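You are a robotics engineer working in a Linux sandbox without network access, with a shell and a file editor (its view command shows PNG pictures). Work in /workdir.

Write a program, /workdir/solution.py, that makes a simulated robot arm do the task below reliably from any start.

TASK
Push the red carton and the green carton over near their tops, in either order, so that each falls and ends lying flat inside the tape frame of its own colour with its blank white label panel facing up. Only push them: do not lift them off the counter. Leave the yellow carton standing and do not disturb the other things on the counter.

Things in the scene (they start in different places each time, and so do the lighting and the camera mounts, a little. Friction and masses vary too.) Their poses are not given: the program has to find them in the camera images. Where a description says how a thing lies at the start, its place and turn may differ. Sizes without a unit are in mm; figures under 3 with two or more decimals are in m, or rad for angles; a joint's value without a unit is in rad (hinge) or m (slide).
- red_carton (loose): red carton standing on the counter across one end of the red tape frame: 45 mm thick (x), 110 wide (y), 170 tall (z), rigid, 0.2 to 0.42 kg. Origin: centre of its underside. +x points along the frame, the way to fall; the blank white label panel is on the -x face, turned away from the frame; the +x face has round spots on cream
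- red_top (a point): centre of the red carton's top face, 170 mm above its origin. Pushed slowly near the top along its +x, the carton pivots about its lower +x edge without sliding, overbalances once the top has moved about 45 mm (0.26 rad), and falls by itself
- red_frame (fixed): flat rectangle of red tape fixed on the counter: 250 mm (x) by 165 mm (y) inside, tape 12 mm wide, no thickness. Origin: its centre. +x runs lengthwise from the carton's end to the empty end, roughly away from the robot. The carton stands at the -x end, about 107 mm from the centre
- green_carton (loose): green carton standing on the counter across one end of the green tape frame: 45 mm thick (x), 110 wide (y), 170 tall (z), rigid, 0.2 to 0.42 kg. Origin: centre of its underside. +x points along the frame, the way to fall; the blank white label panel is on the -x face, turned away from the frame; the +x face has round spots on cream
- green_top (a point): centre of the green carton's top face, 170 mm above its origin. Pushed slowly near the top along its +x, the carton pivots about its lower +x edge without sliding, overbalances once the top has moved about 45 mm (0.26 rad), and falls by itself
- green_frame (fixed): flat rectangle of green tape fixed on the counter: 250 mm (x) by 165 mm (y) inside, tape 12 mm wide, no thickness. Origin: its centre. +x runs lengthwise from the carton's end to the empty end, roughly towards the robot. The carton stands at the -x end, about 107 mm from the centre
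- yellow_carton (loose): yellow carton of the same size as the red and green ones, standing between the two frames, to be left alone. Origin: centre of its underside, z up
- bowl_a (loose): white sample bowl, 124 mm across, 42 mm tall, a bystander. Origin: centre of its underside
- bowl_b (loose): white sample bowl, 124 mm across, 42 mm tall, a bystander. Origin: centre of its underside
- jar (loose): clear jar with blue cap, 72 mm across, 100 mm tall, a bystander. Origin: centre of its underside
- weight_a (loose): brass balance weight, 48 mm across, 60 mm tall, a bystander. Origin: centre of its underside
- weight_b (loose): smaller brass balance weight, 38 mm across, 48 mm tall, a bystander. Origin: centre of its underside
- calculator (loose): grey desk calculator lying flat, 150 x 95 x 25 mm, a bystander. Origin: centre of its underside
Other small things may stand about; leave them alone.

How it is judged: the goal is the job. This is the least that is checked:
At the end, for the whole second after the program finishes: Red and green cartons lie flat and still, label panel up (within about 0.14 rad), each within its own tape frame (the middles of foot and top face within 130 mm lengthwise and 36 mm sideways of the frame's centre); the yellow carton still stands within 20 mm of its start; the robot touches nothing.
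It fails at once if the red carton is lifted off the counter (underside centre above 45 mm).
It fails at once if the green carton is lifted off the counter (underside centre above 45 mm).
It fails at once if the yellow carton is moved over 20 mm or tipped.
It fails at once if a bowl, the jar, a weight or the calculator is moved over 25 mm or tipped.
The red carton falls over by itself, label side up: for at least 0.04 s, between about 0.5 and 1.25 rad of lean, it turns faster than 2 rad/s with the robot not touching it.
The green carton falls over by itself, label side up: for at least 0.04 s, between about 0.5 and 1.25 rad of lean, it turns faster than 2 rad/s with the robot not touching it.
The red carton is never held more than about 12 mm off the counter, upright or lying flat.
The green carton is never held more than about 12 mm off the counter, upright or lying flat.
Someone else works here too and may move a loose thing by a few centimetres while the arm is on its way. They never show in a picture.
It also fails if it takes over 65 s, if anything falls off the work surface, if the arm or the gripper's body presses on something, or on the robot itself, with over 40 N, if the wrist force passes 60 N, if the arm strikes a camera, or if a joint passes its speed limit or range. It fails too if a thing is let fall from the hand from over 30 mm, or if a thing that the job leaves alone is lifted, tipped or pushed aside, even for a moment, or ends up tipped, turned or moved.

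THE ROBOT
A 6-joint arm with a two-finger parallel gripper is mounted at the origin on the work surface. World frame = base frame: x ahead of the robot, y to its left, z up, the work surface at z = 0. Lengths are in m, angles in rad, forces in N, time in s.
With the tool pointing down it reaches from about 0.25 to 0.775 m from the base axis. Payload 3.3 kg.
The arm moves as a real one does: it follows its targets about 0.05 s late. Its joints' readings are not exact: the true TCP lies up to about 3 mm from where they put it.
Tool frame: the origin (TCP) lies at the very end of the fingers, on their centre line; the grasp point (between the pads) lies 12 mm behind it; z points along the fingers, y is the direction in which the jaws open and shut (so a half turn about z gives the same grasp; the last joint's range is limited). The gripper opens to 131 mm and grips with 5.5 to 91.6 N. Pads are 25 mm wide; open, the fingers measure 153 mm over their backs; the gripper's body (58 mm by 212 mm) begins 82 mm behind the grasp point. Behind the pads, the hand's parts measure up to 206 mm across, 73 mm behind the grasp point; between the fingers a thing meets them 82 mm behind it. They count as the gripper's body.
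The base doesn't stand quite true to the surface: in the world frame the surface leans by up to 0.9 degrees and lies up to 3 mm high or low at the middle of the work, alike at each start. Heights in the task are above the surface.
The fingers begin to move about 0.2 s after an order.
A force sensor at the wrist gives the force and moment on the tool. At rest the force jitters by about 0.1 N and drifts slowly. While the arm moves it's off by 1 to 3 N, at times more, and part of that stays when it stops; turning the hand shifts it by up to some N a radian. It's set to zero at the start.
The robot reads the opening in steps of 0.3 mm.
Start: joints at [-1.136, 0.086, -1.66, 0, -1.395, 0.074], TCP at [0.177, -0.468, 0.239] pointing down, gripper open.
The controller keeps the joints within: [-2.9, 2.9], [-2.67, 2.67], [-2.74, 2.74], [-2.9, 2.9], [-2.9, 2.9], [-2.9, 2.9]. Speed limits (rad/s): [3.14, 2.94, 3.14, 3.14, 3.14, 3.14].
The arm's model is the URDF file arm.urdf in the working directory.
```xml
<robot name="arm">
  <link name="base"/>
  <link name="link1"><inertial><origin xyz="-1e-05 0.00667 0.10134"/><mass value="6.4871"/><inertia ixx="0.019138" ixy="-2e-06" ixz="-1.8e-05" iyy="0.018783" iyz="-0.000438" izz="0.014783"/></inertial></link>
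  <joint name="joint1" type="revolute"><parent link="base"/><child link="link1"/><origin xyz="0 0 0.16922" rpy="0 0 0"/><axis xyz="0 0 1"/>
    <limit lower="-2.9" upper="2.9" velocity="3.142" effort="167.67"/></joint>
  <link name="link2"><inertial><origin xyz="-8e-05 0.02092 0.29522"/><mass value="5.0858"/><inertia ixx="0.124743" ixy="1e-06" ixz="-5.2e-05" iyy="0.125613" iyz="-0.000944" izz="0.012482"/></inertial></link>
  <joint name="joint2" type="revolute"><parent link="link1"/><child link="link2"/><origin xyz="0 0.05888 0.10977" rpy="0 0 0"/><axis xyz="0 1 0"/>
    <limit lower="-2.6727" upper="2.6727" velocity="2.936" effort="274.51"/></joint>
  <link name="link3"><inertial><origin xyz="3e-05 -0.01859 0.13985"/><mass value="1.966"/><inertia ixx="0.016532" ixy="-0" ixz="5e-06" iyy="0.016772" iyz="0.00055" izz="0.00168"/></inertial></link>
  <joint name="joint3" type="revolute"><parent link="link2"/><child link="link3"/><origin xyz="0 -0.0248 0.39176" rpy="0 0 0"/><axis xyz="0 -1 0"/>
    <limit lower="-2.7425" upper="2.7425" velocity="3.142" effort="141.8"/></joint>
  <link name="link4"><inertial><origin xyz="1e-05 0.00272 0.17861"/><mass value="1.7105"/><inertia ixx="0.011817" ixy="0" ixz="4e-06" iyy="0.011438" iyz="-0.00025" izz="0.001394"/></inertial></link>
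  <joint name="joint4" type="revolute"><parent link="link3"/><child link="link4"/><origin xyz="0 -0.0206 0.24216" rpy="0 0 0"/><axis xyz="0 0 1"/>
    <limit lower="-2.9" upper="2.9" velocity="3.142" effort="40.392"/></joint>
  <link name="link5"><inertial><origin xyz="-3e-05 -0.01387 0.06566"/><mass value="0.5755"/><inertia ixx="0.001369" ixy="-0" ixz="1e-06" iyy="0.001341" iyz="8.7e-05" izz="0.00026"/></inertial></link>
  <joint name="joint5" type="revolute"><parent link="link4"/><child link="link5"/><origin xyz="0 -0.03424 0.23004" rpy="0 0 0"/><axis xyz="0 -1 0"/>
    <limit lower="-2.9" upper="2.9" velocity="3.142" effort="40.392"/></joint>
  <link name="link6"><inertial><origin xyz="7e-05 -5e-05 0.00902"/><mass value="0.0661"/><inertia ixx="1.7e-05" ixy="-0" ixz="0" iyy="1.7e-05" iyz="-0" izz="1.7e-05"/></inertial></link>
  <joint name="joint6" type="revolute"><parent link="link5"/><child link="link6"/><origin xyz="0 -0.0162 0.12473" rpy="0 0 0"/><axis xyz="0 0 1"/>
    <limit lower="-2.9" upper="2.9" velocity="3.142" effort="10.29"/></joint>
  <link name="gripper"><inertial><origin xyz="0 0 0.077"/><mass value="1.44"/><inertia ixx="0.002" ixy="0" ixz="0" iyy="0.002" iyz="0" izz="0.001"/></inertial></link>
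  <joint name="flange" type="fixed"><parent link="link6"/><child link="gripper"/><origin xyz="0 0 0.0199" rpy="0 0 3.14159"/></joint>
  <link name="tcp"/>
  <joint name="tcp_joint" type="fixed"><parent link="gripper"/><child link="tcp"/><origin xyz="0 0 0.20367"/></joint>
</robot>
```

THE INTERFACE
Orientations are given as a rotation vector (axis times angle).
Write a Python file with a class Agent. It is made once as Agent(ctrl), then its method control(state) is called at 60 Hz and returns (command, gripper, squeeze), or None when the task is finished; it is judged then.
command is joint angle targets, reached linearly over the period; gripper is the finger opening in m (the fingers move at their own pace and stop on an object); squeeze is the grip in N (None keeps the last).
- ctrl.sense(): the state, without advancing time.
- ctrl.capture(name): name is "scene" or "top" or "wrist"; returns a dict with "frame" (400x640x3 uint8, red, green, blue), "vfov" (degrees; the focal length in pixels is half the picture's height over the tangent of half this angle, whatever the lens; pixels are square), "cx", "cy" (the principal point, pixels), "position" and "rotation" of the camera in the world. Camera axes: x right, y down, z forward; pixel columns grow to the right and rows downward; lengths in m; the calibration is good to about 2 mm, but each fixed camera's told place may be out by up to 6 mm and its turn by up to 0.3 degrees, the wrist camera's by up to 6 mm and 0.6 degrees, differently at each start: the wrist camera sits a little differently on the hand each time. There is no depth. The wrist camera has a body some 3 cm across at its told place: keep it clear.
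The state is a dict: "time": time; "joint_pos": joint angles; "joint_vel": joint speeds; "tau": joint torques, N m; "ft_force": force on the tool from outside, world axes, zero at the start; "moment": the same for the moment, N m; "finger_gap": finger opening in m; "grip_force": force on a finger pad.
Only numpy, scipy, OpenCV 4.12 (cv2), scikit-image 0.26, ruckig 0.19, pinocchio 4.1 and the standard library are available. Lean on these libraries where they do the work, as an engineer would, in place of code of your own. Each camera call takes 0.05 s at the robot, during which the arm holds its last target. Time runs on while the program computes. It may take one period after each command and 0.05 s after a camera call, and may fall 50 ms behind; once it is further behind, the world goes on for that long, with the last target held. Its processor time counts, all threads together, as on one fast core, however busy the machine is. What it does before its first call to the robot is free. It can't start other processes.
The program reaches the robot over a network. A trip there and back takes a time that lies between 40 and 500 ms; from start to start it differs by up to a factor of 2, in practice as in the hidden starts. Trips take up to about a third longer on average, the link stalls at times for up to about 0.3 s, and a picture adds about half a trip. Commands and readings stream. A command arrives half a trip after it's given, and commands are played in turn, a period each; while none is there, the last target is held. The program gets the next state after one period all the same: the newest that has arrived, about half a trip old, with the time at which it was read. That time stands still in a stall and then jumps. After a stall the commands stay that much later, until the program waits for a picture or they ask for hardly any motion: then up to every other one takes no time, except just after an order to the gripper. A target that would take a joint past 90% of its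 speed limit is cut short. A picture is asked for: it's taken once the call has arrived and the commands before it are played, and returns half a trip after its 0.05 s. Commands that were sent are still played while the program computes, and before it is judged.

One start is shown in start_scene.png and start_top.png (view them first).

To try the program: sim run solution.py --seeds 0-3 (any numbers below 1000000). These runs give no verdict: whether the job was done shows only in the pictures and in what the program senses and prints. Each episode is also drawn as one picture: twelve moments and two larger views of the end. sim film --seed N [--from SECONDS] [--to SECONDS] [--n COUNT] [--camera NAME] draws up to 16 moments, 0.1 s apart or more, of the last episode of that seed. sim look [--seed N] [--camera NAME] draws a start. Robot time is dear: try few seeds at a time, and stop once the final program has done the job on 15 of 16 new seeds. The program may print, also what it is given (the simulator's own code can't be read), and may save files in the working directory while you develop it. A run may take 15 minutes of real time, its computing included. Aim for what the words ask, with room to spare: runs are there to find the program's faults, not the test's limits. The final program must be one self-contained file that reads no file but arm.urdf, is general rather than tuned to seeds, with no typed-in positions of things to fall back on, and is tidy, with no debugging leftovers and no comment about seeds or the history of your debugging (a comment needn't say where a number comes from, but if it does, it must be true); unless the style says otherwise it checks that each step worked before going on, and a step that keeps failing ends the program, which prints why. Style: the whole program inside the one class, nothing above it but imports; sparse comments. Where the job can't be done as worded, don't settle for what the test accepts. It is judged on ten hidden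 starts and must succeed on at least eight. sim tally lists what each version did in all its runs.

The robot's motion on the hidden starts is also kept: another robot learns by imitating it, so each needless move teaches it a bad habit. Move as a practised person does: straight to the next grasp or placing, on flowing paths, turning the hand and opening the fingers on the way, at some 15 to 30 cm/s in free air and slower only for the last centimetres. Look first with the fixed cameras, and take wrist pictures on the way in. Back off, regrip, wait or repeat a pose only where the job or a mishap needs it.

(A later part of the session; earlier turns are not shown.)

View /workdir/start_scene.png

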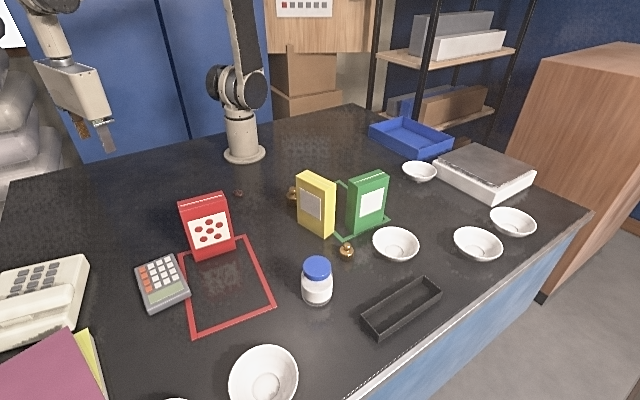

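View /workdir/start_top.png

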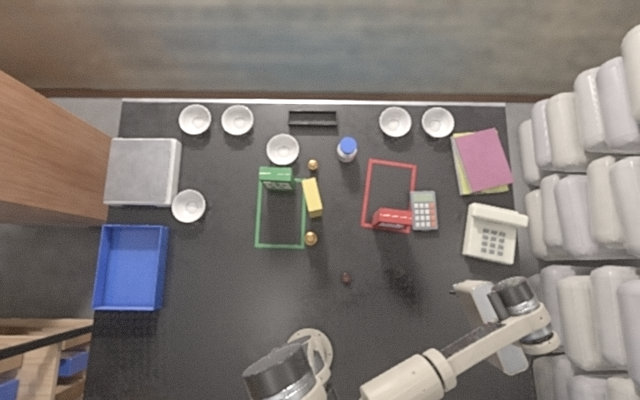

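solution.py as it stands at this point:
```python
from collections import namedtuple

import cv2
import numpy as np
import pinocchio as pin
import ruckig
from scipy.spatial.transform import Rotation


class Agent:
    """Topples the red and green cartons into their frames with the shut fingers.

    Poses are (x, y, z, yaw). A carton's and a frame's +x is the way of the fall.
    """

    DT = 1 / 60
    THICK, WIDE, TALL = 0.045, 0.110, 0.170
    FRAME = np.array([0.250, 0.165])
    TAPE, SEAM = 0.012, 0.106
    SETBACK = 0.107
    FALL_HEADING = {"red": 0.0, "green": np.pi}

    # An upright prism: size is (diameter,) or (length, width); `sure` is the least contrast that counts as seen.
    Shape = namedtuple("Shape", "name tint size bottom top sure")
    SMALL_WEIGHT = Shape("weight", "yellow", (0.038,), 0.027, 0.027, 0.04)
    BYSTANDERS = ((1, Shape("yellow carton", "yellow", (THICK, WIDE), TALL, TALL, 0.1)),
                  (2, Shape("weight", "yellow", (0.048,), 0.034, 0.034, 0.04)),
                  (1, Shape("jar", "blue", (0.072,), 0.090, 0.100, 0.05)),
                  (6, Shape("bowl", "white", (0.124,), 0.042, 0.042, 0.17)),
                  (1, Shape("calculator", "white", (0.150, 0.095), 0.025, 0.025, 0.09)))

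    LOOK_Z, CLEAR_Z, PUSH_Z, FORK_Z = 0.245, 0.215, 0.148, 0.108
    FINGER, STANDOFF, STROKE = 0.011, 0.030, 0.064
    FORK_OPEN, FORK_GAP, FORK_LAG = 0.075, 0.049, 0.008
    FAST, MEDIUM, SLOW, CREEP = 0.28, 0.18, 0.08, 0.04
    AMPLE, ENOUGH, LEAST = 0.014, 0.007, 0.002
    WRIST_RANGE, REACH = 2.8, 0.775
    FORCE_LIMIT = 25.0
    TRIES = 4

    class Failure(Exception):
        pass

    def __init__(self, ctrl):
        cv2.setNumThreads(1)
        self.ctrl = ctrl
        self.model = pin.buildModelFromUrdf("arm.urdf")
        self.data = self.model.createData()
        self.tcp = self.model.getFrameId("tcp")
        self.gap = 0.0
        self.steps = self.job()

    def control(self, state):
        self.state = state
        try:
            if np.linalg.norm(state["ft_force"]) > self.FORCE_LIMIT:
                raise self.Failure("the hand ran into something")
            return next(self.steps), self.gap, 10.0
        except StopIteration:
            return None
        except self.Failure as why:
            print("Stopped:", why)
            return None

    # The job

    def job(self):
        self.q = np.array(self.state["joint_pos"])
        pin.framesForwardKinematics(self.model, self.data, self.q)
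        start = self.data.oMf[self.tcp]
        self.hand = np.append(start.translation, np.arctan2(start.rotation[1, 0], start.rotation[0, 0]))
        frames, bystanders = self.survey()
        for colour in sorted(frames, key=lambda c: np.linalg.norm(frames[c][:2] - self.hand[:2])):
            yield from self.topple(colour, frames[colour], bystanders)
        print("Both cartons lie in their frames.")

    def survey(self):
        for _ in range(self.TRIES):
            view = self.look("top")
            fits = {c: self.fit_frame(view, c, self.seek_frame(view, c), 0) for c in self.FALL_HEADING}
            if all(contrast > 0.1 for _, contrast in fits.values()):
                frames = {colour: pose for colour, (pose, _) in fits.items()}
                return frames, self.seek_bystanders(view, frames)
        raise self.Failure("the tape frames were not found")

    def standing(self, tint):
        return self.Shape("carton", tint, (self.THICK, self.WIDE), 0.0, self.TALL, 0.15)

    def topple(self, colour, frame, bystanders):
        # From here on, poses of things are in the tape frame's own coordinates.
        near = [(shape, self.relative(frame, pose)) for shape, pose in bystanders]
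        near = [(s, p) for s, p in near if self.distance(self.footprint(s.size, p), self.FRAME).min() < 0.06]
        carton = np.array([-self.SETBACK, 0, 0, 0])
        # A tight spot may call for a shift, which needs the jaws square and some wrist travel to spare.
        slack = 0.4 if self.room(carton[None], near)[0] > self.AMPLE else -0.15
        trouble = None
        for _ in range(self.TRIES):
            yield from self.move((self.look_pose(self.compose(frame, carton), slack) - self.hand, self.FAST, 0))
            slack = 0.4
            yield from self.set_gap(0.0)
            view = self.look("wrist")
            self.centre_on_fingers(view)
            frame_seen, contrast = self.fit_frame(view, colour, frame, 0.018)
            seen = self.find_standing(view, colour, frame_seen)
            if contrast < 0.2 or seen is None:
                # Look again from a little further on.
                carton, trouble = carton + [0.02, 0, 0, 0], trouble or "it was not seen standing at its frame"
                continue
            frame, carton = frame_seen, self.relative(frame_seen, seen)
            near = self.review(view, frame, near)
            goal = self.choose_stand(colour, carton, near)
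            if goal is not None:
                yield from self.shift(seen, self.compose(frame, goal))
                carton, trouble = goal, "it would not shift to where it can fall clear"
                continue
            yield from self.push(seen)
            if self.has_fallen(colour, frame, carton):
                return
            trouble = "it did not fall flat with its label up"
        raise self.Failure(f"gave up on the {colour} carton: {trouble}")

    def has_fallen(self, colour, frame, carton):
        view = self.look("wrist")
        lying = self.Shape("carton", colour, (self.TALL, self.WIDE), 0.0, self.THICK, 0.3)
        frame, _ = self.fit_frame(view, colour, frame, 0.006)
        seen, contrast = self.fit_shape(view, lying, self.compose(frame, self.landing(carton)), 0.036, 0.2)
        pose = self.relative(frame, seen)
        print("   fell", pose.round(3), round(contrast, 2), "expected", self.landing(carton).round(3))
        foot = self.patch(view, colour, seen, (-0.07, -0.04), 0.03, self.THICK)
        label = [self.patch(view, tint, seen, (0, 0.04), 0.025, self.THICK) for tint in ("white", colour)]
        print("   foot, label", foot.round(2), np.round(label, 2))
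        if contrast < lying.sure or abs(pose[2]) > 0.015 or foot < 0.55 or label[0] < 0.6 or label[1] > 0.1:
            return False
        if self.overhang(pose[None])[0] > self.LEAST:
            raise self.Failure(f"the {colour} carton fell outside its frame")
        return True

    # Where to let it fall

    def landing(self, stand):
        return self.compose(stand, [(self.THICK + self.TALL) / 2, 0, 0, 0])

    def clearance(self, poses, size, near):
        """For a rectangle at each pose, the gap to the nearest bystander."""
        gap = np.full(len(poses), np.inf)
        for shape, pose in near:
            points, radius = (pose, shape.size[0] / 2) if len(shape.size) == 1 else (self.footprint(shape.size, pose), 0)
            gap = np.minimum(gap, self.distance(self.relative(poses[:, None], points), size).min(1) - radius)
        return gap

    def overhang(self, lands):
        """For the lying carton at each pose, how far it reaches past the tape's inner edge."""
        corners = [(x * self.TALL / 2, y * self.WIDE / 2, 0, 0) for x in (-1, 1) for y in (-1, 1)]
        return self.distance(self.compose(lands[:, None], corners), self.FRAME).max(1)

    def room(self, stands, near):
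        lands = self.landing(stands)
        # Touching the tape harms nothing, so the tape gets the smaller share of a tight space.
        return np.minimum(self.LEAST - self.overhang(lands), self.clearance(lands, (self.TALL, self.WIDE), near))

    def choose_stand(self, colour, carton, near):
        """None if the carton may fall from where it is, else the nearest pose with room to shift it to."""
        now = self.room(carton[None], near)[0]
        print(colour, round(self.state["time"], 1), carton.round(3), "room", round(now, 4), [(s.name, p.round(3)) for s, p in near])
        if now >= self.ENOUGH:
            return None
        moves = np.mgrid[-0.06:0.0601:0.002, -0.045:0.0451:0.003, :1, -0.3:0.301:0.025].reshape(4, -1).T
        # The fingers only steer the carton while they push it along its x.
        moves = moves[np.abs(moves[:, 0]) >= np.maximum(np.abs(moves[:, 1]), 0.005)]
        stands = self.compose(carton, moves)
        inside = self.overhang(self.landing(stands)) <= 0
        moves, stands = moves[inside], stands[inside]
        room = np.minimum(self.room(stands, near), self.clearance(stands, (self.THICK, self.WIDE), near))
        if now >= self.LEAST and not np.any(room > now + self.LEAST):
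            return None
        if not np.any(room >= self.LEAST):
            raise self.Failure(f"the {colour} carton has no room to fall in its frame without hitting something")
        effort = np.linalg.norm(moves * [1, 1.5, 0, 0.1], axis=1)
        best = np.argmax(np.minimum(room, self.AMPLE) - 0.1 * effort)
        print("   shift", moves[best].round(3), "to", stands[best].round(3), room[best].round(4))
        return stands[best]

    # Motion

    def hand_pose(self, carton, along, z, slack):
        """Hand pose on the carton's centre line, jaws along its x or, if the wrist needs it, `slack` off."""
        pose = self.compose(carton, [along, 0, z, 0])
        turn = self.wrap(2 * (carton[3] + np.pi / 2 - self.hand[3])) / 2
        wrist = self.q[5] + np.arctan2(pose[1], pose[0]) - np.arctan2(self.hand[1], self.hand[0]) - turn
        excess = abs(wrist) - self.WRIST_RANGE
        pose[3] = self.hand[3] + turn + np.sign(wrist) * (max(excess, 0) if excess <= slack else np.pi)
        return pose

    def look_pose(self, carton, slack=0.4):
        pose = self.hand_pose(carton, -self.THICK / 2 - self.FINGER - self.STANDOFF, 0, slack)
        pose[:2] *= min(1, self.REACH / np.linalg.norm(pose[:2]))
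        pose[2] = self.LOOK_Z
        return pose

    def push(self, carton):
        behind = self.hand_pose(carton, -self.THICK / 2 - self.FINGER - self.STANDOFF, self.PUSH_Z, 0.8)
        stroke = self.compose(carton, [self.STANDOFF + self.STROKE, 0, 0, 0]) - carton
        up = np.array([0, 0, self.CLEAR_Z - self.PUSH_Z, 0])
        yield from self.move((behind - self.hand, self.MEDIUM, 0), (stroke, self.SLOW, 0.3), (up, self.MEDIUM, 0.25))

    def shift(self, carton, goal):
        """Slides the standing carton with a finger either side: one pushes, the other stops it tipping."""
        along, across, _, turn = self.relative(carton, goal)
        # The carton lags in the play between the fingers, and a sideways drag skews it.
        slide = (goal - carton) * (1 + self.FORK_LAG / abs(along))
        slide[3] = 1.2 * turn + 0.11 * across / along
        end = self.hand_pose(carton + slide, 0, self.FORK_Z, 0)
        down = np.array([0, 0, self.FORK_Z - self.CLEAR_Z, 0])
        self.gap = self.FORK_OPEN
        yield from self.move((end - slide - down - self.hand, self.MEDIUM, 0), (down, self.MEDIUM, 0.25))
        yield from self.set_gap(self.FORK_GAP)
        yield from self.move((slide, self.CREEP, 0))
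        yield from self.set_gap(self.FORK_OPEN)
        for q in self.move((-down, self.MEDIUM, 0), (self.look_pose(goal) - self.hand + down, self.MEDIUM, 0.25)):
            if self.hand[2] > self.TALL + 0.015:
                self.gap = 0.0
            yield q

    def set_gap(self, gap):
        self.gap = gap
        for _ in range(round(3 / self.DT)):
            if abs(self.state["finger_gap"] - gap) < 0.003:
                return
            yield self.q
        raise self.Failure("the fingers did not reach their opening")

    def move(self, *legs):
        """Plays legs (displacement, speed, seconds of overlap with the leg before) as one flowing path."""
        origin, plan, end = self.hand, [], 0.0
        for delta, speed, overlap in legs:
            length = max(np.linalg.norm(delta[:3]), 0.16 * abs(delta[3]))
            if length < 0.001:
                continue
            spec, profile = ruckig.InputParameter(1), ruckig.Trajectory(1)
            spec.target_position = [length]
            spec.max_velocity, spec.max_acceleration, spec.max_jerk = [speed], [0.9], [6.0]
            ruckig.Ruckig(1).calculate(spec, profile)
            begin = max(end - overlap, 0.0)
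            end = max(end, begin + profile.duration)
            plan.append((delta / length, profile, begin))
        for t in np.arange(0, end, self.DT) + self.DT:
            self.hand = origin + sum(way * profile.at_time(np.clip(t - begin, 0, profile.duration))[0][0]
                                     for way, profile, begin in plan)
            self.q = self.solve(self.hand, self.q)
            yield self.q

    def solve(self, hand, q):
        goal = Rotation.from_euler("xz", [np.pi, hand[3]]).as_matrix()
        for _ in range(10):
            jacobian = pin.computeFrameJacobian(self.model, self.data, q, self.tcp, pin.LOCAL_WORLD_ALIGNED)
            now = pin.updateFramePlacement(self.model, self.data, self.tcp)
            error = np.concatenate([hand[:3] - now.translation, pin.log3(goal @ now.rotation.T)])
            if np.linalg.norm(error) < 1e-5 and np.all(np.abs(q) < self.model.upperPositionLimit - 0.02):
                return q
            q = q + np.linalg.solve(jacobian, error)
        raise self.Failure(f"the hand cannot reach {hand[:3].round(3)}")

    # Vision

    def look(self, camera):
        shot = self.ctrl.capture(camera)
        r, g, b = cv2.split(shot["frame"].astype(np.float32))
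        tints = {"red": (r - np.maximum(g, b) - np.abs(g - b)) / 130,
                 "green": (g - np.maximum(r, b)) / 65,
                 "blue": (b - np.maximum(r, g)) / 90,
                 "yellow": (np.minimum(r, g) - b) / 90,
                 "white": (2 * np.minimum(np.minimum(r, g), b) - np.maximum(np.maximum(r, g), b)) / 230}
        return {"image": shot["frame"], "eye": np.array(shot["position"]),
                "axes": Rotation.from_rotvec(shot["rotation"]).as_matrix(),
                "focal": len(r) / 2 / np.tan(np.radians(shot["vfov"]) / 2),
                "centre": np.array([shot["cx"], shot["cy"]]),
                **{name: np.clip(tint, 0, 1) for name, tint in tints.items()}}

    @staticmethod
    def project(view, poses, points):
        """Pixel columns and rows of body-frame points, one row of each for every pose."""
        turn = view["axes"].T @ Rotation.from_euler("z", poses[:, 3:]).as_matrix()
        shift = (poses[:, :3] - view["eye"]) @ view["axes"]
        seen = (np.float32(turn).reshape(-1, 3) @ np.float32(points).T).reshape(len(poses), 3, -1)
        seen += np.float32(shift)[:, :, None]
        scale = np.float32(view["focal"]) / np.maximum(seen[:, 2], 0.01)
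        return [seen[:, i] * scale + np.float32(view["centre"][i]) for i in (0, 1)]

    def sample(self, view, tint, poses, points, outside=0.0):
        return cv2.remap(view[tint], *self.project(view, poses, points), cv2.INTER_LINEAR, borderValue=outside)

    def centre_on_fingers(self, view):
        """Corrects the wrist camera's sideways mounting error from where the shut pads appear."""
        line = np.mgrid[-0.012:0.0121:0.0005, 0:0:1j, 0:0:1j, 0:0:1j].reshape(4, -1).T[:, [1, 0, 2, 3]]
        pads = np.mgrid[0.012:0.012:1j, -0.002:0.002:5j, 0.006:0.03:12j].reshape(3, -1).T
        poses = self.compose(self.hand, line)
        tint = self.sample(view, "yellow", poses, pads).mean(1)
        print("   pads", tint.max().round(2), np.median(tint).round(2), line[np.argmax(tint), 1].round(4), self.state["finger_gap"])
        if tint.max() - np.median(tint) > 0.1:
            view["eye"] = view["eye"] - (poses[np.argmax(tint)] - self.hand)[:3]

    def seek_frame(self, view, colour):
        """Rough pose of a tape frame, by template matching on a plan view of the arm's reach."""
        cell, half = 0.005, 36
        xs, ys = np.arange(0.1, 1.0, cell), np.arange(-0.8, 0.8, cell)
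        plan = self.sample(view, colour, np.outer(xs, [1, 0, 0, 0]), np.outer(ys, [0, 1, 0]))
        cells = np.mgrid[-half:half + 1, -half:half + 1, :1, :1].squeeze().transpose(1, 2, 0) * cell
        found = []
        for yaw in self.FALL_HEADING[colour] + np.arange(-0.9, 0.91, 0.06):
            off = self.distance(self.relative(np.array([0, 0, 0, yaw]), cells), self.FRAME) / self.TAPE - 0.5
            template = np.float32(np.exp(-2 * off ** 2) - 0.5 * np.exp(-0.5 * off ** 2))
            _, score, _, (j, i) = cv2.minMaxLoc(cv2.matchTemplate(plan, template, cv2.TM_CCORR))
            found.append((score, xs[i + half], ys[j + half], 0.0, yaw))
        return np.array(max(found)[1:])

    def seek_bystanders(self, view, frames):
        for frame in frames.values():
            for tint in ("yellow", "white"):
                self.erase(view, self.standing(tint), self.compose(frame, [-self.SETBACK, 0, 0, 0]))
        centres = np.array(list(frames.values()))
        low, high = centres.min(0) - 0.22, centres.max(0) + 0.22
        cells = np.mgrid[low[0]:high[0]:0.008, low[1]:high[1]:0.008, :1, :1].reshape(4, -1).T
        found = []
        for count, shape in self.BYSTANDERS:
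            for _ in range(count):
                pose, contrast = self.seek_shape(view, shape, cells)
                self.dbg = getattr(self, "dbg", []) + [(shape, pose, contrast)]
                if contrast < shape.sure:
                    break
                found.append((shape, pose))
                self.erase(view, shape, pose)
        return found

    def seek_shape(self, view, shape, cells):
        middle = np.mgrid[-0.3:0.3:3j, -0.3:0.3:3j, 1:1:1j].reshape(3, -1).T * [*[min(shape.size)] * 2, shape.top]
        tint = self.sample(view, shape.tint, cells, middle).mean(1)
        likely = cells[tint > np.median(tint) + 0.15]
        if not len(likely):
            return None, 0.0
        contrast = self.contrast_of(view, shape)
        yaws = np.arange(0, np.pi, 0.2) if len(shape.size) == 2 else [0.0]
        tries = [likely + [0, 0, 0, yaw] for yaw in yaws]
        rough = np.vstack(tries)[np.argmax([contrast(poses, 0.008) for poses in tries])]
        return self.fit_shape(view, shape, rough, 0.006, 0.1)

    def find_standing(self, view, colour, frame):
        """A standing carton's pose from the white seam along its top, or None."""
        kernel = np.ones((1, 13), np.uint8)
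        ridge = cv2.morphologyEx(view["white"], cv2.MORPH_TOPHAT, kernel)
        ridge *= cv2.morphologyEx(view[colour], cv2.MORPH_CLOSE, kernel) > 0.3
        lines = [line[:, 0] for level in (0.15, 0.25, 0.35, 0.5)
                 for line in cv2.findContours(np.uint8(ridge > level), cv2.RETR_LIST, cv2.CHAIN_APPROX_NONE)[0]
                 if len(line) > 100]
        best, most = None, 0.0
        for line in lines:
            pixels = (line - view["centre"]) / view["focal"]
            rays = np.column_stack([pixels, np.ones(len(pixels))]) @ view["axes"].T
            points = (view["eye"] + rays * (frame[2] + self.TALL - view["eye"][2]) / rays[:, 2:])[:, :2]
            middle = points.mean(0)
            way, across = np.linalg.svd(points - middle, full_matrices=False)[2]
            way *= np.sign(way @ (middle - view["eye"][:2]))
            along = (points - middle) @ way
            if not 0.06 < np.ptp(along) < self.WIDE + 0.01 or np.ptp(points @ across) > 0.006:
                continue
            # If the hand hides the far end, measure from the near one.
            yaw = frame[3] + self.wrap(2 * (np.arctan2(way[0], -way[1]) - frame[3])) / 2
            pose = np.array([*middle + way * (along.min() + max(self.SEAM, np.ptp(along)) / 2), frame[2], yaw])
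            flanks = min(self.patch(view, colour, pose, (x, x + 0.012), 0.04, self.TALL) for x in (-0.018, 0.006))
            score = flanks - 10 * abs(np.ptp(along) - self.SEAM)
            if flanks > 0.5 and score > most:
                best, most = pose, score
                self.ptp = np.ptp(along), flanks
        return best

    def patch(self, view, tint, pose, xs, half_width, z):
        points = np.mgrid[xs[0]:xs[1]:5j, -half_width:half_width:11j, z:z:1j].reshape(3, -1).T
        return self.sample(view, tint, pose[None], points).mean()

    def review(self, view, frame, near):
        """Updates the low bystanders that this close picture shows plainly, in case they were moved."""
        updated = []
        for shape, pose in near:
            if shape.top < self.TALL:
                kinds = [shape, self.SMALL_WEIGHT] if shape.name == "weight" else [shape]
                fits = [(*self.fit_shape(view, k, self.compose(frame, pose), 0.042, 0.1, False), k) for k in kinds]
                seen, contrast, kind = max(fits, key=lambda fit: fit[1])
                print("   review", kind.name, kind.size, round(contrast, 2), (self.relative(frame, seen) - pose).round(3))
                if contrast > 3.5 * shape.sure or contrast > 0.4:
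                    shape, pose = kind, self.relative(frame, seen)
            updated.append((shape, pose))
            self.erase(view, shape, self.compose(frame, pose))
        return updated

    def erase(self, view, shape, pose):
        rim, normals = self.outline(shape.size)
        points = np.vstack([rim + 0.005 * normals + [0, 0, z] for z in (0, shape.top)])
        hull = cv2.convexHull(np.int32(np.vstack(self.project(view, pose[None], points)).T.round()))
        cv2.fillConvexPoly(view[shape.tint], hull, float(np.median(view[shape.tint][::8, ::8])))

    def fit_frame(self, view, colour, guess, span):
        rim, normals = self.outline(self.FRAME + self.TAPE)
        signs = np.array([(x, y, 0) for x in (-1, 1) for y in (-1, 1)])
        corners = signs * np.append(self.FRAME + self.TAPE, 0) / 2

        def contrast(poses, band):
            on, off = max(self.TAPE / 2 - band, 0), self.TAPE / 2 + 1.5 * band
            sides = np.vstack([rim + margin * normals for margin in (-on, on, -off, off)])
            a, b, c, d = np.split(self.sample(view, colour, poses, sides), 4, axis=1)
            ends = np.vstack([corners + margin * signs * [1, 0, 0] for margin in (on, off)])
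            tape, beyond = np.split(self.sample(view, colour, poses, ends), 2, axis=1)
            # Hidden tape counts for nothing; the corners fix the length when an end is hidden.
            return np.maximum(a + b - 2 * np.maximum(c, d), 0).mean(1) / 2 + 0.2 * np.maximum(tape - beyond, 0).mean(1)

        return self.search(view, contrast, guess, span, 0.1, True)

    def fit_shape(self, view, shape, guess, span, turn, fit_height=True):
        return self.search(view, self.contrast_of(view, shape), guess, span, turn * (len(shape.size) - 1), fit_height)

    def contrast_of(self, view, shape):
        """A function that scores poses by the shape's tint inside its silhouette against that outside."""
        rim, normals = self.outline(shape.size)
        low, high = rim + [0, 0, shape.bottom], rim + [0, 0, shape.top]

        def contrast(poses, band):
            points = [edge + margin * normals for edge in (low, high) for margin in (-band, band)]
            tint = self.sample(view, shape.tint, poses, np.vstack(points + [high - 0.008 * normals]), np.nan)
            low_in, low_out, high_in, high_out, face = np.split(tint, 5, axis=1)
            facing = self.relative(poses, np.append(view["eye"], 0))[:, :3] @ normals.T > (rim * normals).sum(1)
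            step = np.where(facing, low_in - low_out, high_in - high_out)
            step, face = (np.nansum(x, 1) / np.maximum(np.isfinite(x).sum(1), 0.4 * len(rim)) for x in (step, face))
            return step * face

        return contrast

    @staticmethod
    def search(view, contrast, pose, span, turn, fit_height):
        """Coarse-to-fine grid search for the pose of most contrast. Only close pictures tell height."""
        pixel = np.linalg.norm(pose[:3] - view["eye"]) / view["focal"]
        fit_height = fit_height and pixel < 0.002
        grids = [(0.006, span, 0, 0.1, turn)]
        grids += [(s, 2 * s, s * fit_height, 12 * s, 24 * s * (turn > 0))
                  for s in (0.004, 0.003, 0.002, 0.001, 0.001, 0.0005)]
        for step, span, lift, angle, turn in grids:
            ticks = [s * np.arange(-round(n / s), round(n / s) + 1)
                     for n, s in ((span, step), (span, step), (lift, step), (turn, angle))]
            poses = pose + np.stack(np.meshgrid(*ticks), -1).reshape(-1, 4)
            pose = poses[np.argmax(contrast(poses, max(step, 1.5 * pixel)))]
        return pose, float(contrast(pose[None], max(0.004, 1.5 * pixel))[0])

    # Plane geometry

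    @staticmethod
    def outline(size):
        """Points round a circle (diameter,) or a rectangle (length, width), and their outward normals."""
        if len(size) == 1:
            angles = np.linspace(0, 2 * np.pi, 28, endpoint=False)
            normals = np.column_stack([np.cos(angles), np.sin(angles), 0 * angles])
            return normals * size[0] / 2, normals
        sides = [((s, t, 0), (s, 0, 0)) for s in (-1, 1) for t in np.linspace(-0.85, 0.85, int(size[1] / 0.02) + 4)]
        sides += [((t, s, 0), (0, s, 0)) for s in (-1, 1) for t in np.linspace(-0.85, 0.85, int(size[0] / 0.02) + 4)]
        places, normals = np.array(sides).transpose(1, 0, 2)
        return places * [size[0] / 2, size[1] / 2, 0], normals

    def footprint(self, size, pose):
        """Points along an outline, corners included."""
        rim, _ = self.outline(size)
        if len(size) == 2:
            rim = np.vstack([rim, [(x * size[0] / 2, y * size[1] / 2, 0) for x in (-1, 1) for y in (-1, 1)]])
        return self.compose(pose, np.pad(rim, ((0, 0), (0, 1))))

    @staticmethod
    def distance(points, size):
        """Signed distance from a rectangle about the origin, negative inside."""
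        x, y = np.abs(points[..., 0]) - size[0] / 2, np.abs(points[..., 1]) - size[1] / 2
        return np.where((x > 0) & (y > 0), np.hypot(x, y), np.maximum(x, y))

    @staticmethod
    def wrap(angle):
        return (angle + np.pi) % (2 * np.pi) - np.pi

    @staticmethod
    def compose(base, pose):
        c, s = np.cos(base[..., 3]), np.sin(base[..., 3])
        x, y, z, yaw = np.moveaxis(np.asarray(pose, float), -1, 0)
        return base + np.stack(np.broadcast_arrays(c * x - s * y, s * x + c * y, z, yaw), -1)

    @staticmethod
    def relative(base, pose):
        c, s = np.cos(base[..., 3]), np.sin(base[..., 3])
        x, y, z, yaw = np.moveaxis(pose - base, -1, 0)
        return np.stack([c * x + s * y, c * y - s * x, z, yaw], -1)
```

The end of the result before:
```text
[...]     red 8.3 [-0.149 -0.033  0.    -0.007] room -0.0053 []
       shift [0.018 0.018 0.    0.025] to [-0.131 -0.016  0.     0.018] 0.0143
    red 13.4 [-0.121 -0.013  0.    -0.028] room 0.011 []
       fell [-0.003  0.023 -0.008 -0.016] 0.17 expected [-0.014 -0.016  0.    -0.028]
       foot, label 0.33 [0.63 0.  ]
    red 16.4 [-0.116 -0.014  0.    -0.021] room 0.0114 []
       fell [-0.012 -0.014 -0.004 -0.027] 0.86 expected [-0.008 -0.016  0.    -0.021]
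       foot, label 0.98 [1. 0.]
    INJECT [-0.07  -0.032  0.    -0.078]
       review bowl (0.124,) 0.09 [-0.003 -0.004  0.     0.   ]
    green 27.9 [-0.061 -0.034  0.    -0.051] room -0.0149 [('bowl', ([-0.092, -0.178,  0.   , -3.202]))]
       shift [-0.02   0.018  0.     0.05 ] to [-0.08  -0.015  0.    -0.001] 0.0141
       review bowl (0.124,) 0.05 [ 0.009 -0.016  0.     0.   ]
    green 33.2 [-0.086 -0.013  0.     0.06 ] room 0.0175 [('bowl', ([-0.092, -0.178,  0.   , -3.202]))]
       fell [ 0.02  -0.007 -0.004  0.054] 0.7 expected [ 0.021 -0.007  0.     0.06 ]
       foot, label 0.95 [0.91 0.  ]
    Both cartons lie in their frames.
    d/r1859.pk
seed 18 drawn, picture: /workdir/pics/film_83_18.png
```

```bash
cd /workdir; python3 - <<'E'
import re
s=open('solution.py').read()
def R(a,b):
    global s
    assert a in s,a
    s=s.replace(a,b)
s=re.sub(r'.*(print\("   |print\(colour, round|self\.dbg|self\.ptp).*\n','',s)
R('{"image": shot["frame"], "eye"','{"eye"')
R("if contrast > 3.5 * shape.sure or contrast > 0.4:\n                    shape, pose = kind, self.relative(frame, seen)","seen = self.relative(frame, seen)\n                if contrast > 0.3 or (contrast > 3 * shape.sure and np.linalg.norm((seen - pose)[:2]) < 0.01):\n                    shape, pose = kind, seen")
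R("1.2 * turn + 0.11 * across / along","1.2 * turn + 0.14 * np.sign(along) * across / max(abs(along), 0.018)")
R('''        print("Both cartons lie in their frames.")
''','')
R('''        if self.overhang(pose[None])[0] > self.LEAST:
            raise self.Failure(f"the {colour} carton fell outside its frame")
''','''        margin = -self.overhang(pose[None])[0]
        if margin < -self.LEAST:
            raise self.Failure(f"the {colour} carton fell outside its frame")
        print(f"The {colour} carton lies label up, {1000 * margin:.0f} mm inside its tape.")
''')
R('''        effort = np.linalg.norm(moves * [1, 1.5, 0, 0.1], axis=1)
        best = np.argmax(np.minimum(room, self.AMPLE) - 0.1 * effort)
        return stands[best]''','''        print(f"Shifting the {colour} carton: it has {1000 * now:.0f} mm of room to fall.")
        effort = np.linalg.norm(moves * [1, 1.5, 0, 0.1], axis=1)
        return stands[np.argmax(np.minimum(room, self.AMPLE) - 0.1 * effort)]''')
R('''        line = np.mgrid[-0.012:0.0121:0.0005, 0:0:1j, 0:0:1j, 0:0:1j].reshape(4, -1).T[:, [1, 0, 2, 3]]
''','')
R("poses = self.compose(self.hand, line)","poses = self.compose(self.hand, np.outer(np.arange(-0.012, 0.0121, 0.0005), [0, 1, 0, 0]))")
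R("    SMALL_WEIGHT = Shape","    SMALL_WEIGHT = Shape")
R("    BYSTANDERS = ((1,","    # (most to look for, shape): each is seen by its brightest level face.\n    BYSTANDERS = ((1,")
R("    AMPLE, ENOUGH, LEAST = 0.014, 0.007, 0.002","    AMPLE, ENOUGH, LEAST = 0.014, 0.007, 0.002  # room round the fallen carton")
R("return self.Shape(\"carton\", tint, (self.THICK, self.WIDE), 0.0, self.TALL, 0.15)","XX")
R('''    def standing(self, tint):
        XX

''','')
R("self.erase(view, self.standing(tint), self.compose(frame, [-self.SETBACK, 0, 0, 0]))","carton = self.Shape(\"carton\", tint, (self.THICK, self.WIDE), 0.0, self.TALL, None)\n                self.erase(view, carton, self.compose(frame, [-self.SETBACK, 0, 0, 0]))")
R("# From here on, poses of things are in the tape frame's own coordinates.","# `carton` and the bystanders in `near` are kept in the tape frame's coordinates.")
open('solution.py','w').write(s)
E
cat solution.py; awk 'length>120' solution.py; python3 -m pyflakes solution.py
```

```text
from collections import namedtuple

import cv2
import numpy as np
import pinocchio as pin
import ruckig
from scipy.spatial.transform import Rotation


class Agent:
    """Topples the red and green cartons into their frames with the shut fingers.

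    Poses are (x, y, z, yaw). A carton's and a frame's +x is the way of the fall.
    """

    DT = 1 / 60
    THICK, WIDE, TALL = 0.045, 0.110, 0.170
    FRAME = np.array([0.250, 0.165])
    TAPE, SEAM = 0.012, 0.106
    SETBACK = 0.107
    FALL_HEADING = {"red": 0.0, "green": np.pi}

    # An upright prism: size is (diameter,) or (length, width); `sure` is the least contrast that counts as seen.
    Shape = namedtuple("Shape", "name tint size bottom top sure")
    SMALL_WEIGHT = Shape("weight", "yellow", (0.038,), 0.027, 0.027, 0.04)
    # (most to look for, shape): each is seen by its brightest level face.
    BYSTANDERS = ((1, Shape("yellow carton", "yellow", (THICK, WIDE), TALL, TALL, 0.1)),
                  (2, Shape("weight", "yellow", (0.048,), 0.034, 0.034, 0.04)),
                  (1, Shape("jar", "blue", (0.072,), 0.090, 0.100, 0.05)),
                  (6, Shape("bowl", "white", (0.124,), 0.042, 0.042, 0.17)),
                  (1, Shape("calculator", "white", (0.150, 0.095), 0.025, 0.025, 0.09)))

    LOOK_Z, CLEAR_Z, PUSH_Z, FORK_Z = 0.245, 0.215, 0.148, 0.108
    FINGER, STANDOFF, STROKE = 0.011, 0.030, 0.064
    FORK_OPEN, FORK_GAP, FORK_LAG = 0.075, 0.049, 0.008
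    FAST, MEDIUM, SLOW, CREEP = 0.28, 0.18, 0.08, 0.04
    AMPLE, ENOUGH, LEAST = 0.014, 0.007, 0.002  # room round the fallen carton
    WRIST_RANGE, REACH = 2.8, 0.775
    FORCE_LIMIT = 25.0
    TRIES = 4

    class Failure(Exception):
        pass

    def __init__(self, ctrl):
        cv2.setNumThreads(1)
        self.ctrl = ctrl
        self.model = pin.buildModelFromUrdf("arm.urdf")
        self.data = self.model.createData()
        self.tcp = self.model.getFrameId("tcp")
        self.gap = 0.0
        self.steps = self.job()

    def control(self, state):
        self.state = state
        try:
            if np.linalg.norm(state["ft_force"]) > self.FORCE_LIMIT:
                raise self.Failure("the hand ran into something")
            return next(self.steps), self.gap, 10.0
        except StopIteration:
            return None
        except self.Failure as why:
            print("Stopped:", why)
            return None

    # The job

    def job(self):
        self.q = np.array(self.state["joint_pos"])
        pin.framesForwardKinematics(self.model, self.data, self.q)
        start = self.data.oMf[self.tcp]
        self.hand = np.append(start.translation, np.arctan2(start.rotation[1, 0], start.rotation[0, 0]))
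        frames, bystanders = self.survey()
        for colour in sorted(frames, key=lambda c: np.linalg.norm(frames[c][:2] - self.hand[:2])):
            yield from self.topple(colour, frames[colour], bystanders)

    def survey(self):
        for _ in range(self.TRIES):
            view = self.look("top")
            fits = {c: self.fit_frame(view, c, self.seek_frame(view, c), 0) for c in self.FALL_HEADING}
            if all(contrast > 0.1 for _, contrast in fits.values()):
                frames = {colour: pose for colour, (pose, _) in fits.items()}
                return frames, self.seek_bystanders(view, frames)
        raise self.Failure("the tape frames were not found")

    def topple(self, colour, frame, bystanders):
        # `carton` and the bystanders in `near` are kept in the tape frame's coordinates.
        near = [(shape, self.relative(frame, pose)) for shape, pose in bystanders]
        near = [(s, p) for s, p in near if self.distance(self.footprint(s.size, p), self.FRAME).min() < 0.06]
        carton = np.array([-self.SETBACK, 0, 0, 0])
        # A tight spot may call for a shift, which needs the jaws square and some wrist travel to spare.
        slack = 0.4 if self.room(carton[None], near)[0] > self.AMPLE else -0.15
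        trouble = None
        for _ in range(self.TRIES):
            yield from self.move((self.look_pose(self.compose(frame, carton), slack) - self.hand, self.FAST, 0))
            slack = 0.4
            yield from self.set_gap(0.0)
            view = self.look("wrist")
            self.centre_on_fingers(view)
            frame_seen, contrast = self.fit_frame(view, colour, frame, 0.018)
            seen = self.find_standing(view, colour, frame_seen)
            if contrast < 0.2 or seen is None:
                # Look again from a little further on.
                carton, trouble = carton + [0.02, 0, 0, 0], trouble or "it was not seen standing at its frame"
                continue
            frame, carton = frame_seen, self.relative(frame_seen, seen)
            near = self.review(view, frame, near)
            goal = self.choose_stand(colour, carton, near)
            if goal is not None:
                yield from self.shift(seen, self.compose(frame, goal))
                carton, trouble = goal, "it would not shift to where it can fall clear"
                continue
            yield from self.push(seen)
            if self.has_fallen(colour, frame, carton):
                return
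            trouble = "it did not fall flat with its label up"
        raise self.Failure(f"gave up on the {colour} carton: {trouble}")

    def has_fallen(self, colour, frame, carton):
        view = self.look("wrist")
        lying = self.Shape("carton", colour, (self.TALL, self.WIDE), 0.0, self.THICK, 0.3)
        frame, _ = self.fit_frame(view, colour, frame, 0.006)
        seen, contrast = self.fit_shape(view, lying, self.compose(frame, self.landing(carton)), 0.036, 0.2)
        pose = self.relative(frame, seen)
        foot = self.patch(view, colour, seen, (-0.07, -0.04), 0.03, self.THICK)
        label = [self.patch(view, tint, seen, (0, 0.04), 0.025, self.THICK) for tint in ("white", colour)]
        if contrast < lying.sure or abs(pose[2]) > 0.015 or foot < 0.55 or label[0] < 0.6 or label[1] > 0.1:
            return False
        margin = -self.overhang(pose[None])[0]
        if margin < -self.LEAST:
            raise self.Failure(f"the {colour} carton fell outside its frame")
        print(f"The {colour} carton lies label up, {1000 * margin:.0f} mm inside its tape.")
        return True

    # Where to let it fall

    def landing(self, stand):
        return self.compose(stand, [(self.THICK + self.TALL) / 2, 0, 0, 0])

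    def clearance(self, poses, size, near):
        """For a rectangle at each pose, the gap to the nearest bystander."""
        gap = np.full(len(poses), np.inf)
        for shape, pose in near:
            points, radius = (pose, shape.size[0] / 2) if len(shape.size) == 1 else (self.footprint(shape.size, pose), 0)
            gap = np.minimum(gap, self.distance(self.relative(poses[:, None], points), size).min(1) - radius)
        return gap

    def overhang(self, lands):
        """For the lying carton at each pose, how far it reaches past the tape's inner edge."""
        corners = [(x * self.TALL / 2, y * self.WIDE / 2, 0, 0) for x in (-1, 1) for y in (-1, 1)]
        return self.distance(self.compose(lands[:, None], corners), self.FRAME).max(1)

    def room(self, stands, near):
        lands = self.landing(stands)
        # Touching the tape harms nothing, so the tape gets the smaller share of a tight space.
        return np.minimum(self.LEAST - self.overhang(lands), self.clearance(lands, (self.TALL, self.WIDE), near))

    def choose_stand(self, colour, carton, near):
        """None if the carton may fall from where it is, else the nearest pose with room to shift it to."""
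        now = self.room(carton[None], near)[0]
        if now >= self.ENOUGH:
            return None
        moves = np.mgrid[-0.06:0.0601:0.002, -0.045:0.0451:0.003, :1, -0.3:0.301:0.025].reshape(4, -1).T
        # The fingers only steer the carton while they push it along its x.
        moves = moves[np.abs(moves[:, 0]) >= np.maximum(np.abs(moves[:, 1]), 0.005)]
        stands = self.compose(carton, moves)
        inside = self.overhang(self.landing(stands)) <= 0
        moves, stands = moves[inside], stands[inside]
        room = np.minimum(self.room(stands, near), self.clearance(stands, (self.THICK, self.WIDE), near))
        if now >= self.LEAST and not np.any(room > now + self.LEAST):
            return None
        if not np.any(room >= self.LEAST):
            raise self.Failure(f"the {colour} carton has no room to fall in its frame without hitting something")
        print(f"Shifting the {colour} carton: it has {1000 * now:.0f} mm of room to fall.")
        effort = np.linalg.norm(moves * [1, 1.5, 0, 0.1], axis=1)
        return stands[np.argmax(np.minimum(room, self.AMPLE) - 0.1 * effort)]

    # Motion

    def hand_pose(self, carton, along, z, slack):
        """Hand pose on the carton's centre line, jaws along its x or, if the wrist needs it, `slack` off."""
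        pose = self.compose(carton, [along, 0, z, 0])
        turn = self.wrap(2 * (carton[3] + np.pi / 2 - self.hand[3])) / 2
        wrist = self.q[5] + np.arctan2(pose[1], pose[0]) - np.arctan2(self.hand[1], self.hand[0]) - turn
        excess = abs(wrist) - self.WRIST_RANGE
        pose[3] = self.hand[3] + turn + np.sign(wrist) * (max(excess, 0) if excess <= slack else np.pi)
        return pose

    def look_pose(self, carton, slack=0.4):
        pose = self.hand_pose(carton, -self.THICK / 2 - self.FINGER - self.STANDOFF, 0, slack)
        pose[:2] *= min(1, self.REACH / np.linalg.norm(pose[:2]))
        pose[2] = self.LOOK_Z
        return pose

    def push(self, carton):
        behind = self.hand_pose(carton, -self.THICK / 2 - self.FINGER - self.STANDOFF, self.PUSH_Z, 0.8)
        stroke = self.compose(carton, [self.STANDOFF + self.STROKE, 0, 0, 0]) - carton
        up = np.array([0, 0, self.CLEAR_Z - self.PUSH_Z, 0])
        yield from self.move((behind - self.hand, self.MEDIUM, 0), (stroke, self.SLOW, 0.3), (up, self.MEDIUM, 0.25))

    def shift(self, carton, goal):
        """Slides the standing carton with a finger either side: one pushes, the other stops it tipping."""
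        along, across, _, turn = self.relative(carton, goal)
        # The carton lags in the play between the fingers, and a sideways drag skews it.
        slide = (goal - carton) * (1 + self.FORK_LAG / abs(along))
        slide[3] = 1.2 * turn + 0.14 * np.sign(along) * across / max(abs(along), 0.018)
        end = self.hand_pose(carton + slide, 0, self.FORK_Z, 0)
        down = np.array([0, 0, self.FORK_Z - self.CLEAR_Z, 0])
        self.gap = self.FORK_OPEN
        yield from self.move((end - slide - down - self.hand, self.MEDIUM, 0), (down, self.MEDIUM, 0.25))
        yield from self.set_gap(self.FORK_GAP)
        yield from self.move((slide, self.CREEP, 0))
        yield from self.set_gap(self.FORK_OPEN)
        for q in self.move((-down, self.MEDIUM, 0), (self.look_pose(goal) - self.hand + down, self.MEDIUM, 0.25)):
            if self.hand[2] > self.TALL + 0.015:
                self.gap = 0.0
            yield q

    def set_gap(self, gap):
        self.gap = gap
        for _ in range(round(3 / self.DT)):
            if abs(self.state["finger_gap"] - gap) < 0.003:
                return
            yield self.q
        raise self.Failure("the fingers did not reach their opening")

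    def move(self, *legs):
        """Plays legs (displacement, speed, seconds of overlap with the leg before) as one flowing path."""
        origin, plan, end = self.hand, [], 0.0
        for delta, speed, overlap in legs:
            length = max(np.linalg.norm(delta[:3]), 0.16 * abs(delta[3]))
            if length < 0.001:
                continue
            spec, profile = ruckig.InputParameter(1), ruckig.Trajectory(1)
            spec.target_position = [length]
            spec.max_velocity, spec.max_acceleration, spec.max_jerk = [speed], [0.9], [6.0]
            ruckig.Ruckig(1).calculate(spec, profile)
            begin = max(end - overlap, 0.0)
            end = max(end, begin + profile.duration)
            plan.append((delta / length, profile, begin))
        for t in np.arange(0, end, self.DT) + self.DT:
            self.hand = origin + sum(way * profile.at_time(np.clip(t - begin, 0, profile.duration))[0][0]
                                     for way, profile, begin in plan)
            self.q = self.solve(self.hand, self.q)
            yield self.q

    def solve(self, hand, q):
        goal = Rotation.from_euler("xz", [np.pi, hand[3]]).as_matrix()
        for _ in range(10):
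            jacobian = pin.computeFrameJacobian(self.model, self.data, q, self.tcp, pin.LOCAL_WORLD_ALIGNED)
            now = pin.updateFramePlacement(self.model, self.data, self.tcp)
            error = np.concatenate([hand[:3] - now.translation, pin.log3(goal @ now.rotation.T)])
            if np.linalg.norm(error) < 1e-5 and np.all(np.abs(q) < self.model.upperPositionLimit - 0.02):
                return q
            q = q + np.linalg.solve(jacobian, error)
        raise self.Failure(f"the hand cannot reach {hand[:3].round(3)}")

    # Vision

    def look(self, camera):
        shot = self.ctrl.capture(camera)
        r, g, b = cv2.split(shot["frame"].astype(np.float32))
        tints = {"red": (r - np.maximum(g, b) - np.abs(g - b)) / 130,
                 "green": (g - np.maximum(r, b)) / 65,
                 "blue": (b - np.maximum(r, g)) / 90,
                 "yellow": (np.minimum(r, g) - b) / 90,
                 "white": (2 * np.minimum(np.minimum(r, g), b) - np.maximum(np.maximum(r, g), b)) / 230}
        return {"eye": np.array(shot["position"]),
                "axes": Rotation.from_rotvec(shot["rotation"]).as_matrix(),
                "focal": len(r) / 2 / np.tan(np.radians(shot["vfov"]) / 2),
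                "centre": np.array([shot["cx"], shot["cy"]]),
                **{name: np.clip(tint, 0, 1) for name, tint in tints.items()}}

    @staticmethod
    def project(view, poses, points):
        """Pixel columns and rows of body-frame points, one row of each for every pose."""
        turn = view["axes"].T @ Rotation.from_euler("z", poses[:, 3:]).as_matrix()
        shift = (poses[:, :3] - view["eye"]) @ view["axes"]
        seen = (np.float32(turn).reshape(-1, 3) @ np.float32(points).T).reshape(len(poses), 3, -1)
        seen += np.float32(shift)[:, :, None]
        scale = np.float32(view["focal"]) / np.maximum(seen[:, 2], 0.01)
        return [seen[:, i] * scale + np.float32(view["centre"][i]) for i in (0, 1)]

    def sample(self, view, tint, poses, points, outside=0.0):
        return cv2.remap(view[tint], *self.project(view, poses, points), cv2.INTER_LINEAR, borderValue=outside)

    def centre_on_fingers(self, view):
        """Corrects the wrist camera's sideways mounting error from where the shut pads appear."""
        pads = np.mgrid[0.012:0.012:1j, -0.002:0.002:5j, 0.006:0.03:12j].reshape(3, -1).T
        poses = self.compose(self.hand, np.outer(np.arange(-0.012, 0.0121, 0.0005), [0, 1, 0, 0]))
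        tint = self.sample(view, "yellow", poses, pads).mean(1)
        if tint.max() - np.median(tint) > 0.1:
            view["eye"] = view["eye"] - (poses[np.argmax(tint)] - self.hand)[:3]

    def seek_frame(self, view, colour):
        """Rough pose of a tape frame, by template matching on a plan view of the arm's reach."""
        cell, half = 0.005, 36
        xs, ys = np.arange(0.1, 1.0, cell), np.arange(-0.8, 0.8, cell)
        plan = self.sample(view, colour, np.outer(xs, [1, 0, 0, 0]), np.outer(ys, [0, 1, 0]))
        cells = np.mgrid[-half:half + 1, -half:half + 1, :1, :1].squeeze().transpose(1, 2, 0) * cell
        found = []
        for yaw in self.FALL_HEADING[colour] + np.arange(-0.9, 0.91, 0.06):
            off = self.distance(self.relative(np.array([0, 0, 0, yaw]), cells), self.FRAME) / self.TAPE - 0.5
            template = np.float32(np.exp(-2 * off ** 2) - 0.5 * np.exp(-0.5 * off ** 2))
            _, score, _, (j, i) = cv2.minMaxLoc(cv2.matchTemplate(plan, template, cv2.TM_CCORR))
            found.append((score, xs[i + half], ys[j + half], 0.0, yaw))
        return np.array(max(found)[1:])

    def seek_bystanders(self, view, frames):
        for frame in frames.values():
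            for tint in ("yellow", "white"):
                carton = self.Shape("carton", tint, (self.THICK, self.WIDE), 0.0, self.TALL, None)
                self.erase(view, carton, self.compose(frame, [-self.SETBACK, 0, 0, 0]))
        centres = np.array(list(frames.values()))
        low, high = centres.min(0) - 0.22, centres.max(0) + 0.22
        cells = np.mgrid[low[0]:high[0]:0.008, low[1]:high[1]:0.008, :1, :1].reshape(4, -1).T
        found = []
        for count, shape in self.BYSTANDERS:
            for _ in range(count):
                pose, contrast = self.seek_shape(view, shape, cells)
                if contrast < shape.sure:
                    break
                found.append((shape, pose))
                self.erase(view, shape, pose)
        return found

    def seek_shape(self, view, shape, cells):
        middle = np.mgrid[-0.3:0.3:3j, -0.3:0.3:3j, 1:1:1j].reshape(3, -1).T * [*[min(shape.size)] * 2, shape.top]
        tint = self.sample(view, shape.tint, cells, middle).mean(1)
        likely = cells[tint > np.median(tint) + 0.15]
        if not len(likely):
            return None, 0.0
        contrast = self.contrast_of(view, shape)
        yaws = np.arange(0, np.pi, 0.2) if len(shape.size) == 2 else [0.0]
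        tries = [likely + [0, 0, 0, yaw] for yaw in yaws]
        rough = np.vstack(tries)[np.argmax([contrast(poses, 0.008) for poses in tries])]
        return self.fit_shape(view, shape, rough, 0.006, 0.1)

    def find_standing(self, view, colour, frame):
        """A standing carton's pose from the white seam along its top, or None."""
        kernel = np.ones((1, 13), np.uint8)
        ridge = cv2.morphologyEx(view["white"], cv2.MORPH_TOPHAT, kernel)
        ridge *= cv2.morphologyEx(view[colour], cv2.MORPH_CLOSE, kernel) > 0.3
        lines = [line[:, 0] for level in (0.15, 0.25, 0.35, 0.5)
                 for line in cv2.findContours(np.uint8(ridge > level), cv2.RETR_LIST, cv2.CHAIN_APPROX_NONE)[0]
                 if len(line) > 100]
        best, most = None, 0.0
        for line in lines:
            pixels = (line - view["centre"]) / view["focal"]
            rays = np.column_stack([pixels, np.ones(len(pixels))]) @ view["axes"].T
            points = (view["eye"] + rays * (frame[2] + self.TALL - view["eye"][2]) / rays[:, 2:])[:, :2]
            middle = points.mean(0)
            way, across = np.linalg.svd(points - middle, full_matrices=False)[2]
            way *= np.sign(way @ (middle - view["eye"][:2]))
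            along = (points - middle) @ way
            if not 0.06 < np.ptp(along) < self.WIDE + 0.01 or np.ptp(points @ across) > 0.006:
                continue
            # If the hand hides the far end, measure from the near one.
            yaw = frame[3] + self.wrap(2 * (np.arctan2(way[0], -way[1]) - frame[3])) / 2
            pose = np.array([*middle + way * (along.min() + max(self.SEAM, np.ptp(along)) / 2), frame[2], yaw])
            flanks = min(self.patch(view, colour, pose, (x, x + 0.012), 0.04, self.TALL) for x in (-0.018, 0.006))
            score = flanks - 10 * abs(np.ptp(along) - self.SEAM)
            if flanks > 0.5 and score > most:
                best, most = pose, score
        return best

    def patch(self, view, tint, pose, xs, half_width, z):
        points = np.mgrid[xs[0]:xs[1]:5j, -half_width:half_width:11j, z:z:1j].reshape(3, -1).T
        return self.sample(view, tint, pose[None], points).mean()

    def review(self, view, frame, near):
        """Updates the low bystanders that this close picture shows plainly, in case they were moved."""
        updated = []
        for shape, pose in near:
            if shape.top < self.TALL:
                kinds = [shape, self.SMALL_WEIGHT] if shape.name == "weight" else [shape]
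                fits = [(*self.fit_shape(view, k, self.compose(frame, pose), 0.042, 0.1, False), k) for k in kinds]
                seen, contrast, kind = max(fits, key=lambda fit: fit[1])
                seen = self.relative(frame, seen)
                if contrast > 0.3 or (contrast > 3 * shape.sure and np.linalg.norm((seen - pose)[:2]) < 0.01):
                    shape, pose = kind, seen
            updated.append((shape, pose))
            self.erase(view, shape, self.compose(frame, pose))
        return updated

    def erase(self, view, shape, pose):
        rim, normals = self.outline(shape.size)
        points = np.vstack([rim + 0.005 * normals + [0, 0, z] for z in (0, shape.top)])
        hull = cv2.convexHull(np.int32(np.vstack(self.project(view, pose[None], points)).T.round()))
        cv2.fillConvexPoly(view[shape.tint], hull, float(np.median(view[shape.tint][::8, ::8])))

    def fit_frame(self, view, colour, guess, span):
        rim, normals = self.outline(self.FRAME + self.TAPE)
        signs = np.array([(x, y, 0) for x in (-1, 1) for y in (-1, 1)])
        corners = signs * np.append(self.FRAME + self.TAPE, 0) / 2

        def contrast(poses, band):
            on, off = max(self.TAPE / 2 - band, 0), self.TAPE / 2 + 1.5 * band
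            sides = np.vstack([rim + margin * normals for margin in (-on, on, -off, off)])
            a, b, c, d = np.split(self.sample(view, colour, poses, sides), 4, axis=1)
            ends = np.vstack([corners + margin * signs * [1, 0, 0] for margin in (on, off)])
            tape, beyond = np.split(self.sample(view, colour, poses, ends), 2, axis=1)
            # Hidden tape counts for nothing; the corners fix the length when an end is hidden.
            return np.maximum(a + b - 2 * np.maximum(c, d), 0).mean(1) / 2 + 0.2 * np.maximum(tape - beyond, 0).mean(1)

        return self.search(view, contrast, guess, span, 0.1, True)

    def fit_shape(self, view, shape, guess, span, turn, fit_height=True):
        return self.search(view, self.contrast_of(view, shape), guess, span, turn * (len(shape.size) - 1), fit_height)

    def contrast_of(self, view, shape):
        """A function that scores poses by the shape's tint inside its silhouette against that outside."""
        rim, normals = self.outline(shape.size)
        low, high = rim + [0, 0, shape.bottom], rim + [0, 0, shape.top]

        def contrast(poses, band):
            points = [edge + margin * normals for edge in (low, high) for margin in (-band, band)]
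            tint = self.sample(view, shape.tint, poses, np.vstack(points + [high - 0.008 * normals]), np.nan)
            low_in, low_out, high_in, high_out, face = np.split(tint, 5, axis=1)
            facing = self.relative(poses, np.append(view["eye"], 0))[:, :3] @ normals.T > (rim * normals).sum(1)
            step = np.where(facing, low_in - low_out, high_in - high_out)
            step, face = (np.nansum(x, 1) / np.maximum(np.isfinite(x).sum(1), 0.4 * len(rim)) for x in (step, face))
            return step * face

        return contrast

    @staticmethod
    def search(view, contrast, pose, span, turn, fit_height):
        """Coarse-to-fine grid search for the pose of most contrast. Only close pictures tell height."""
        pixel = np.linalg.norm(pose[:3] - view["eye"]) / view["focal"]
        fit_height = fit_height and pixel < 0.002
        grids = [(0.006, span, 0, 0.1, turn)]
        grids += [(s, 2 * s, s * fit_height, 12 * s, 24 * s * (turn > 0))
                  for s in (0.004, 0.003, 0.002, 0.001, 0.001, 0.0005)]
        for step, span, lift, angle, turn in grids:
            ticks = [s * np.arange(-round(n / s), round(n / s) + 1)
                     for n, s in ((span, step), (span, step), (lift, step), (turn, angle))]
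            poses = pose + np.stack(np.meshgrid(*ticks), -1).reshape(-1, 4)
            pose = poses[np.argmax(contrast(poses, max(step, 1.5 * pixel)))]
        return pose, float(contrast(pose[None], max(0.004, 1.5 * pixel))[0])

    # Plane geometry

    @staticmethod
    def outline(size):
        """Points round a circle (diameter,) or a rectangle (length, width), and their outward normals."""
        if len(size) == 1:
            angles = np.linspace(0, 2 * np.pi, 28, endpoint=False)
            normals = np.column_stack([np.cos(angles), np.sin(angles), 0 * angles])
            return normals * size[0] / 2, normals
        sides = [((s, t, 0), (s, 0, 0)) for s in (-1, 1) for t in np.linspace(-0.85, 0.85, int(size[1] / 0.02) + 4)]
        sides += [((t, s, 0), (0, s, 0)) for s in (-1, 1) for t in np.linspace(-0.85, 0.85, int(size[0] / 0.02) + 4)]
        places, normals = np.array(sides).transpose(1, 0, 2)
        return places * [size[0] / 2, size[1] / 2, 0], normals

    def footprint(self, size, pose):
        """Points along an outline, corners included."""
        rim, _ = self.outline(size)
        if len(size) == 2:
            rim = np.vstack([rim, [(x * size[0] / 2, y * size[1] / 2, 0) for x in (-1, 1) for y in (-1, 1)]])
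        return self.compose(pose, np.pad(rim, ((0, 0), (0, 1))))

    @staticmethod
    def distance(points, size):
        """Signed distance from a rectangle about the origin, negative inside."""
        x, y = np.abs(points[..., 0]) - size[0] / 2, np.abs(points[..., 1]) - size[1] / 2
        return np.where((x > 0) & (y > 0), np.hypot(x, y), np.maximum(x, y))

    @staticmethod
    def wrap(angle):
        return (angle + np.pi) % (2 * np.pi) - np.pi

    @staticmethod
    def compose(base, pose):
        c, s = np.cos(base[..., 3]), np.sin(base[..., 3])
        x, y, z, yaw = np.moveaxis(np.asarray(pose, float), -1, 0)
        return base + np.stack(np.broadcast_arrays(c * x - s * y, s * x + c * y, z, yaw), -1)

    @staticmethod
    def relative(base, pose):
        c, s = np.cos(base[..., 3]), np.sin(base[..., 3])
        x, y, z, yaw = np.moveaxis(pose - base, -1, 0)
        return np.stack([c * x + s * y, c * y - s * x, z, yaw], -1)
            points, radius = (pose, shape.size[0] / 2) if len(shape.size) == 1 else (self.footprint(shape.size, pose), 0)
```

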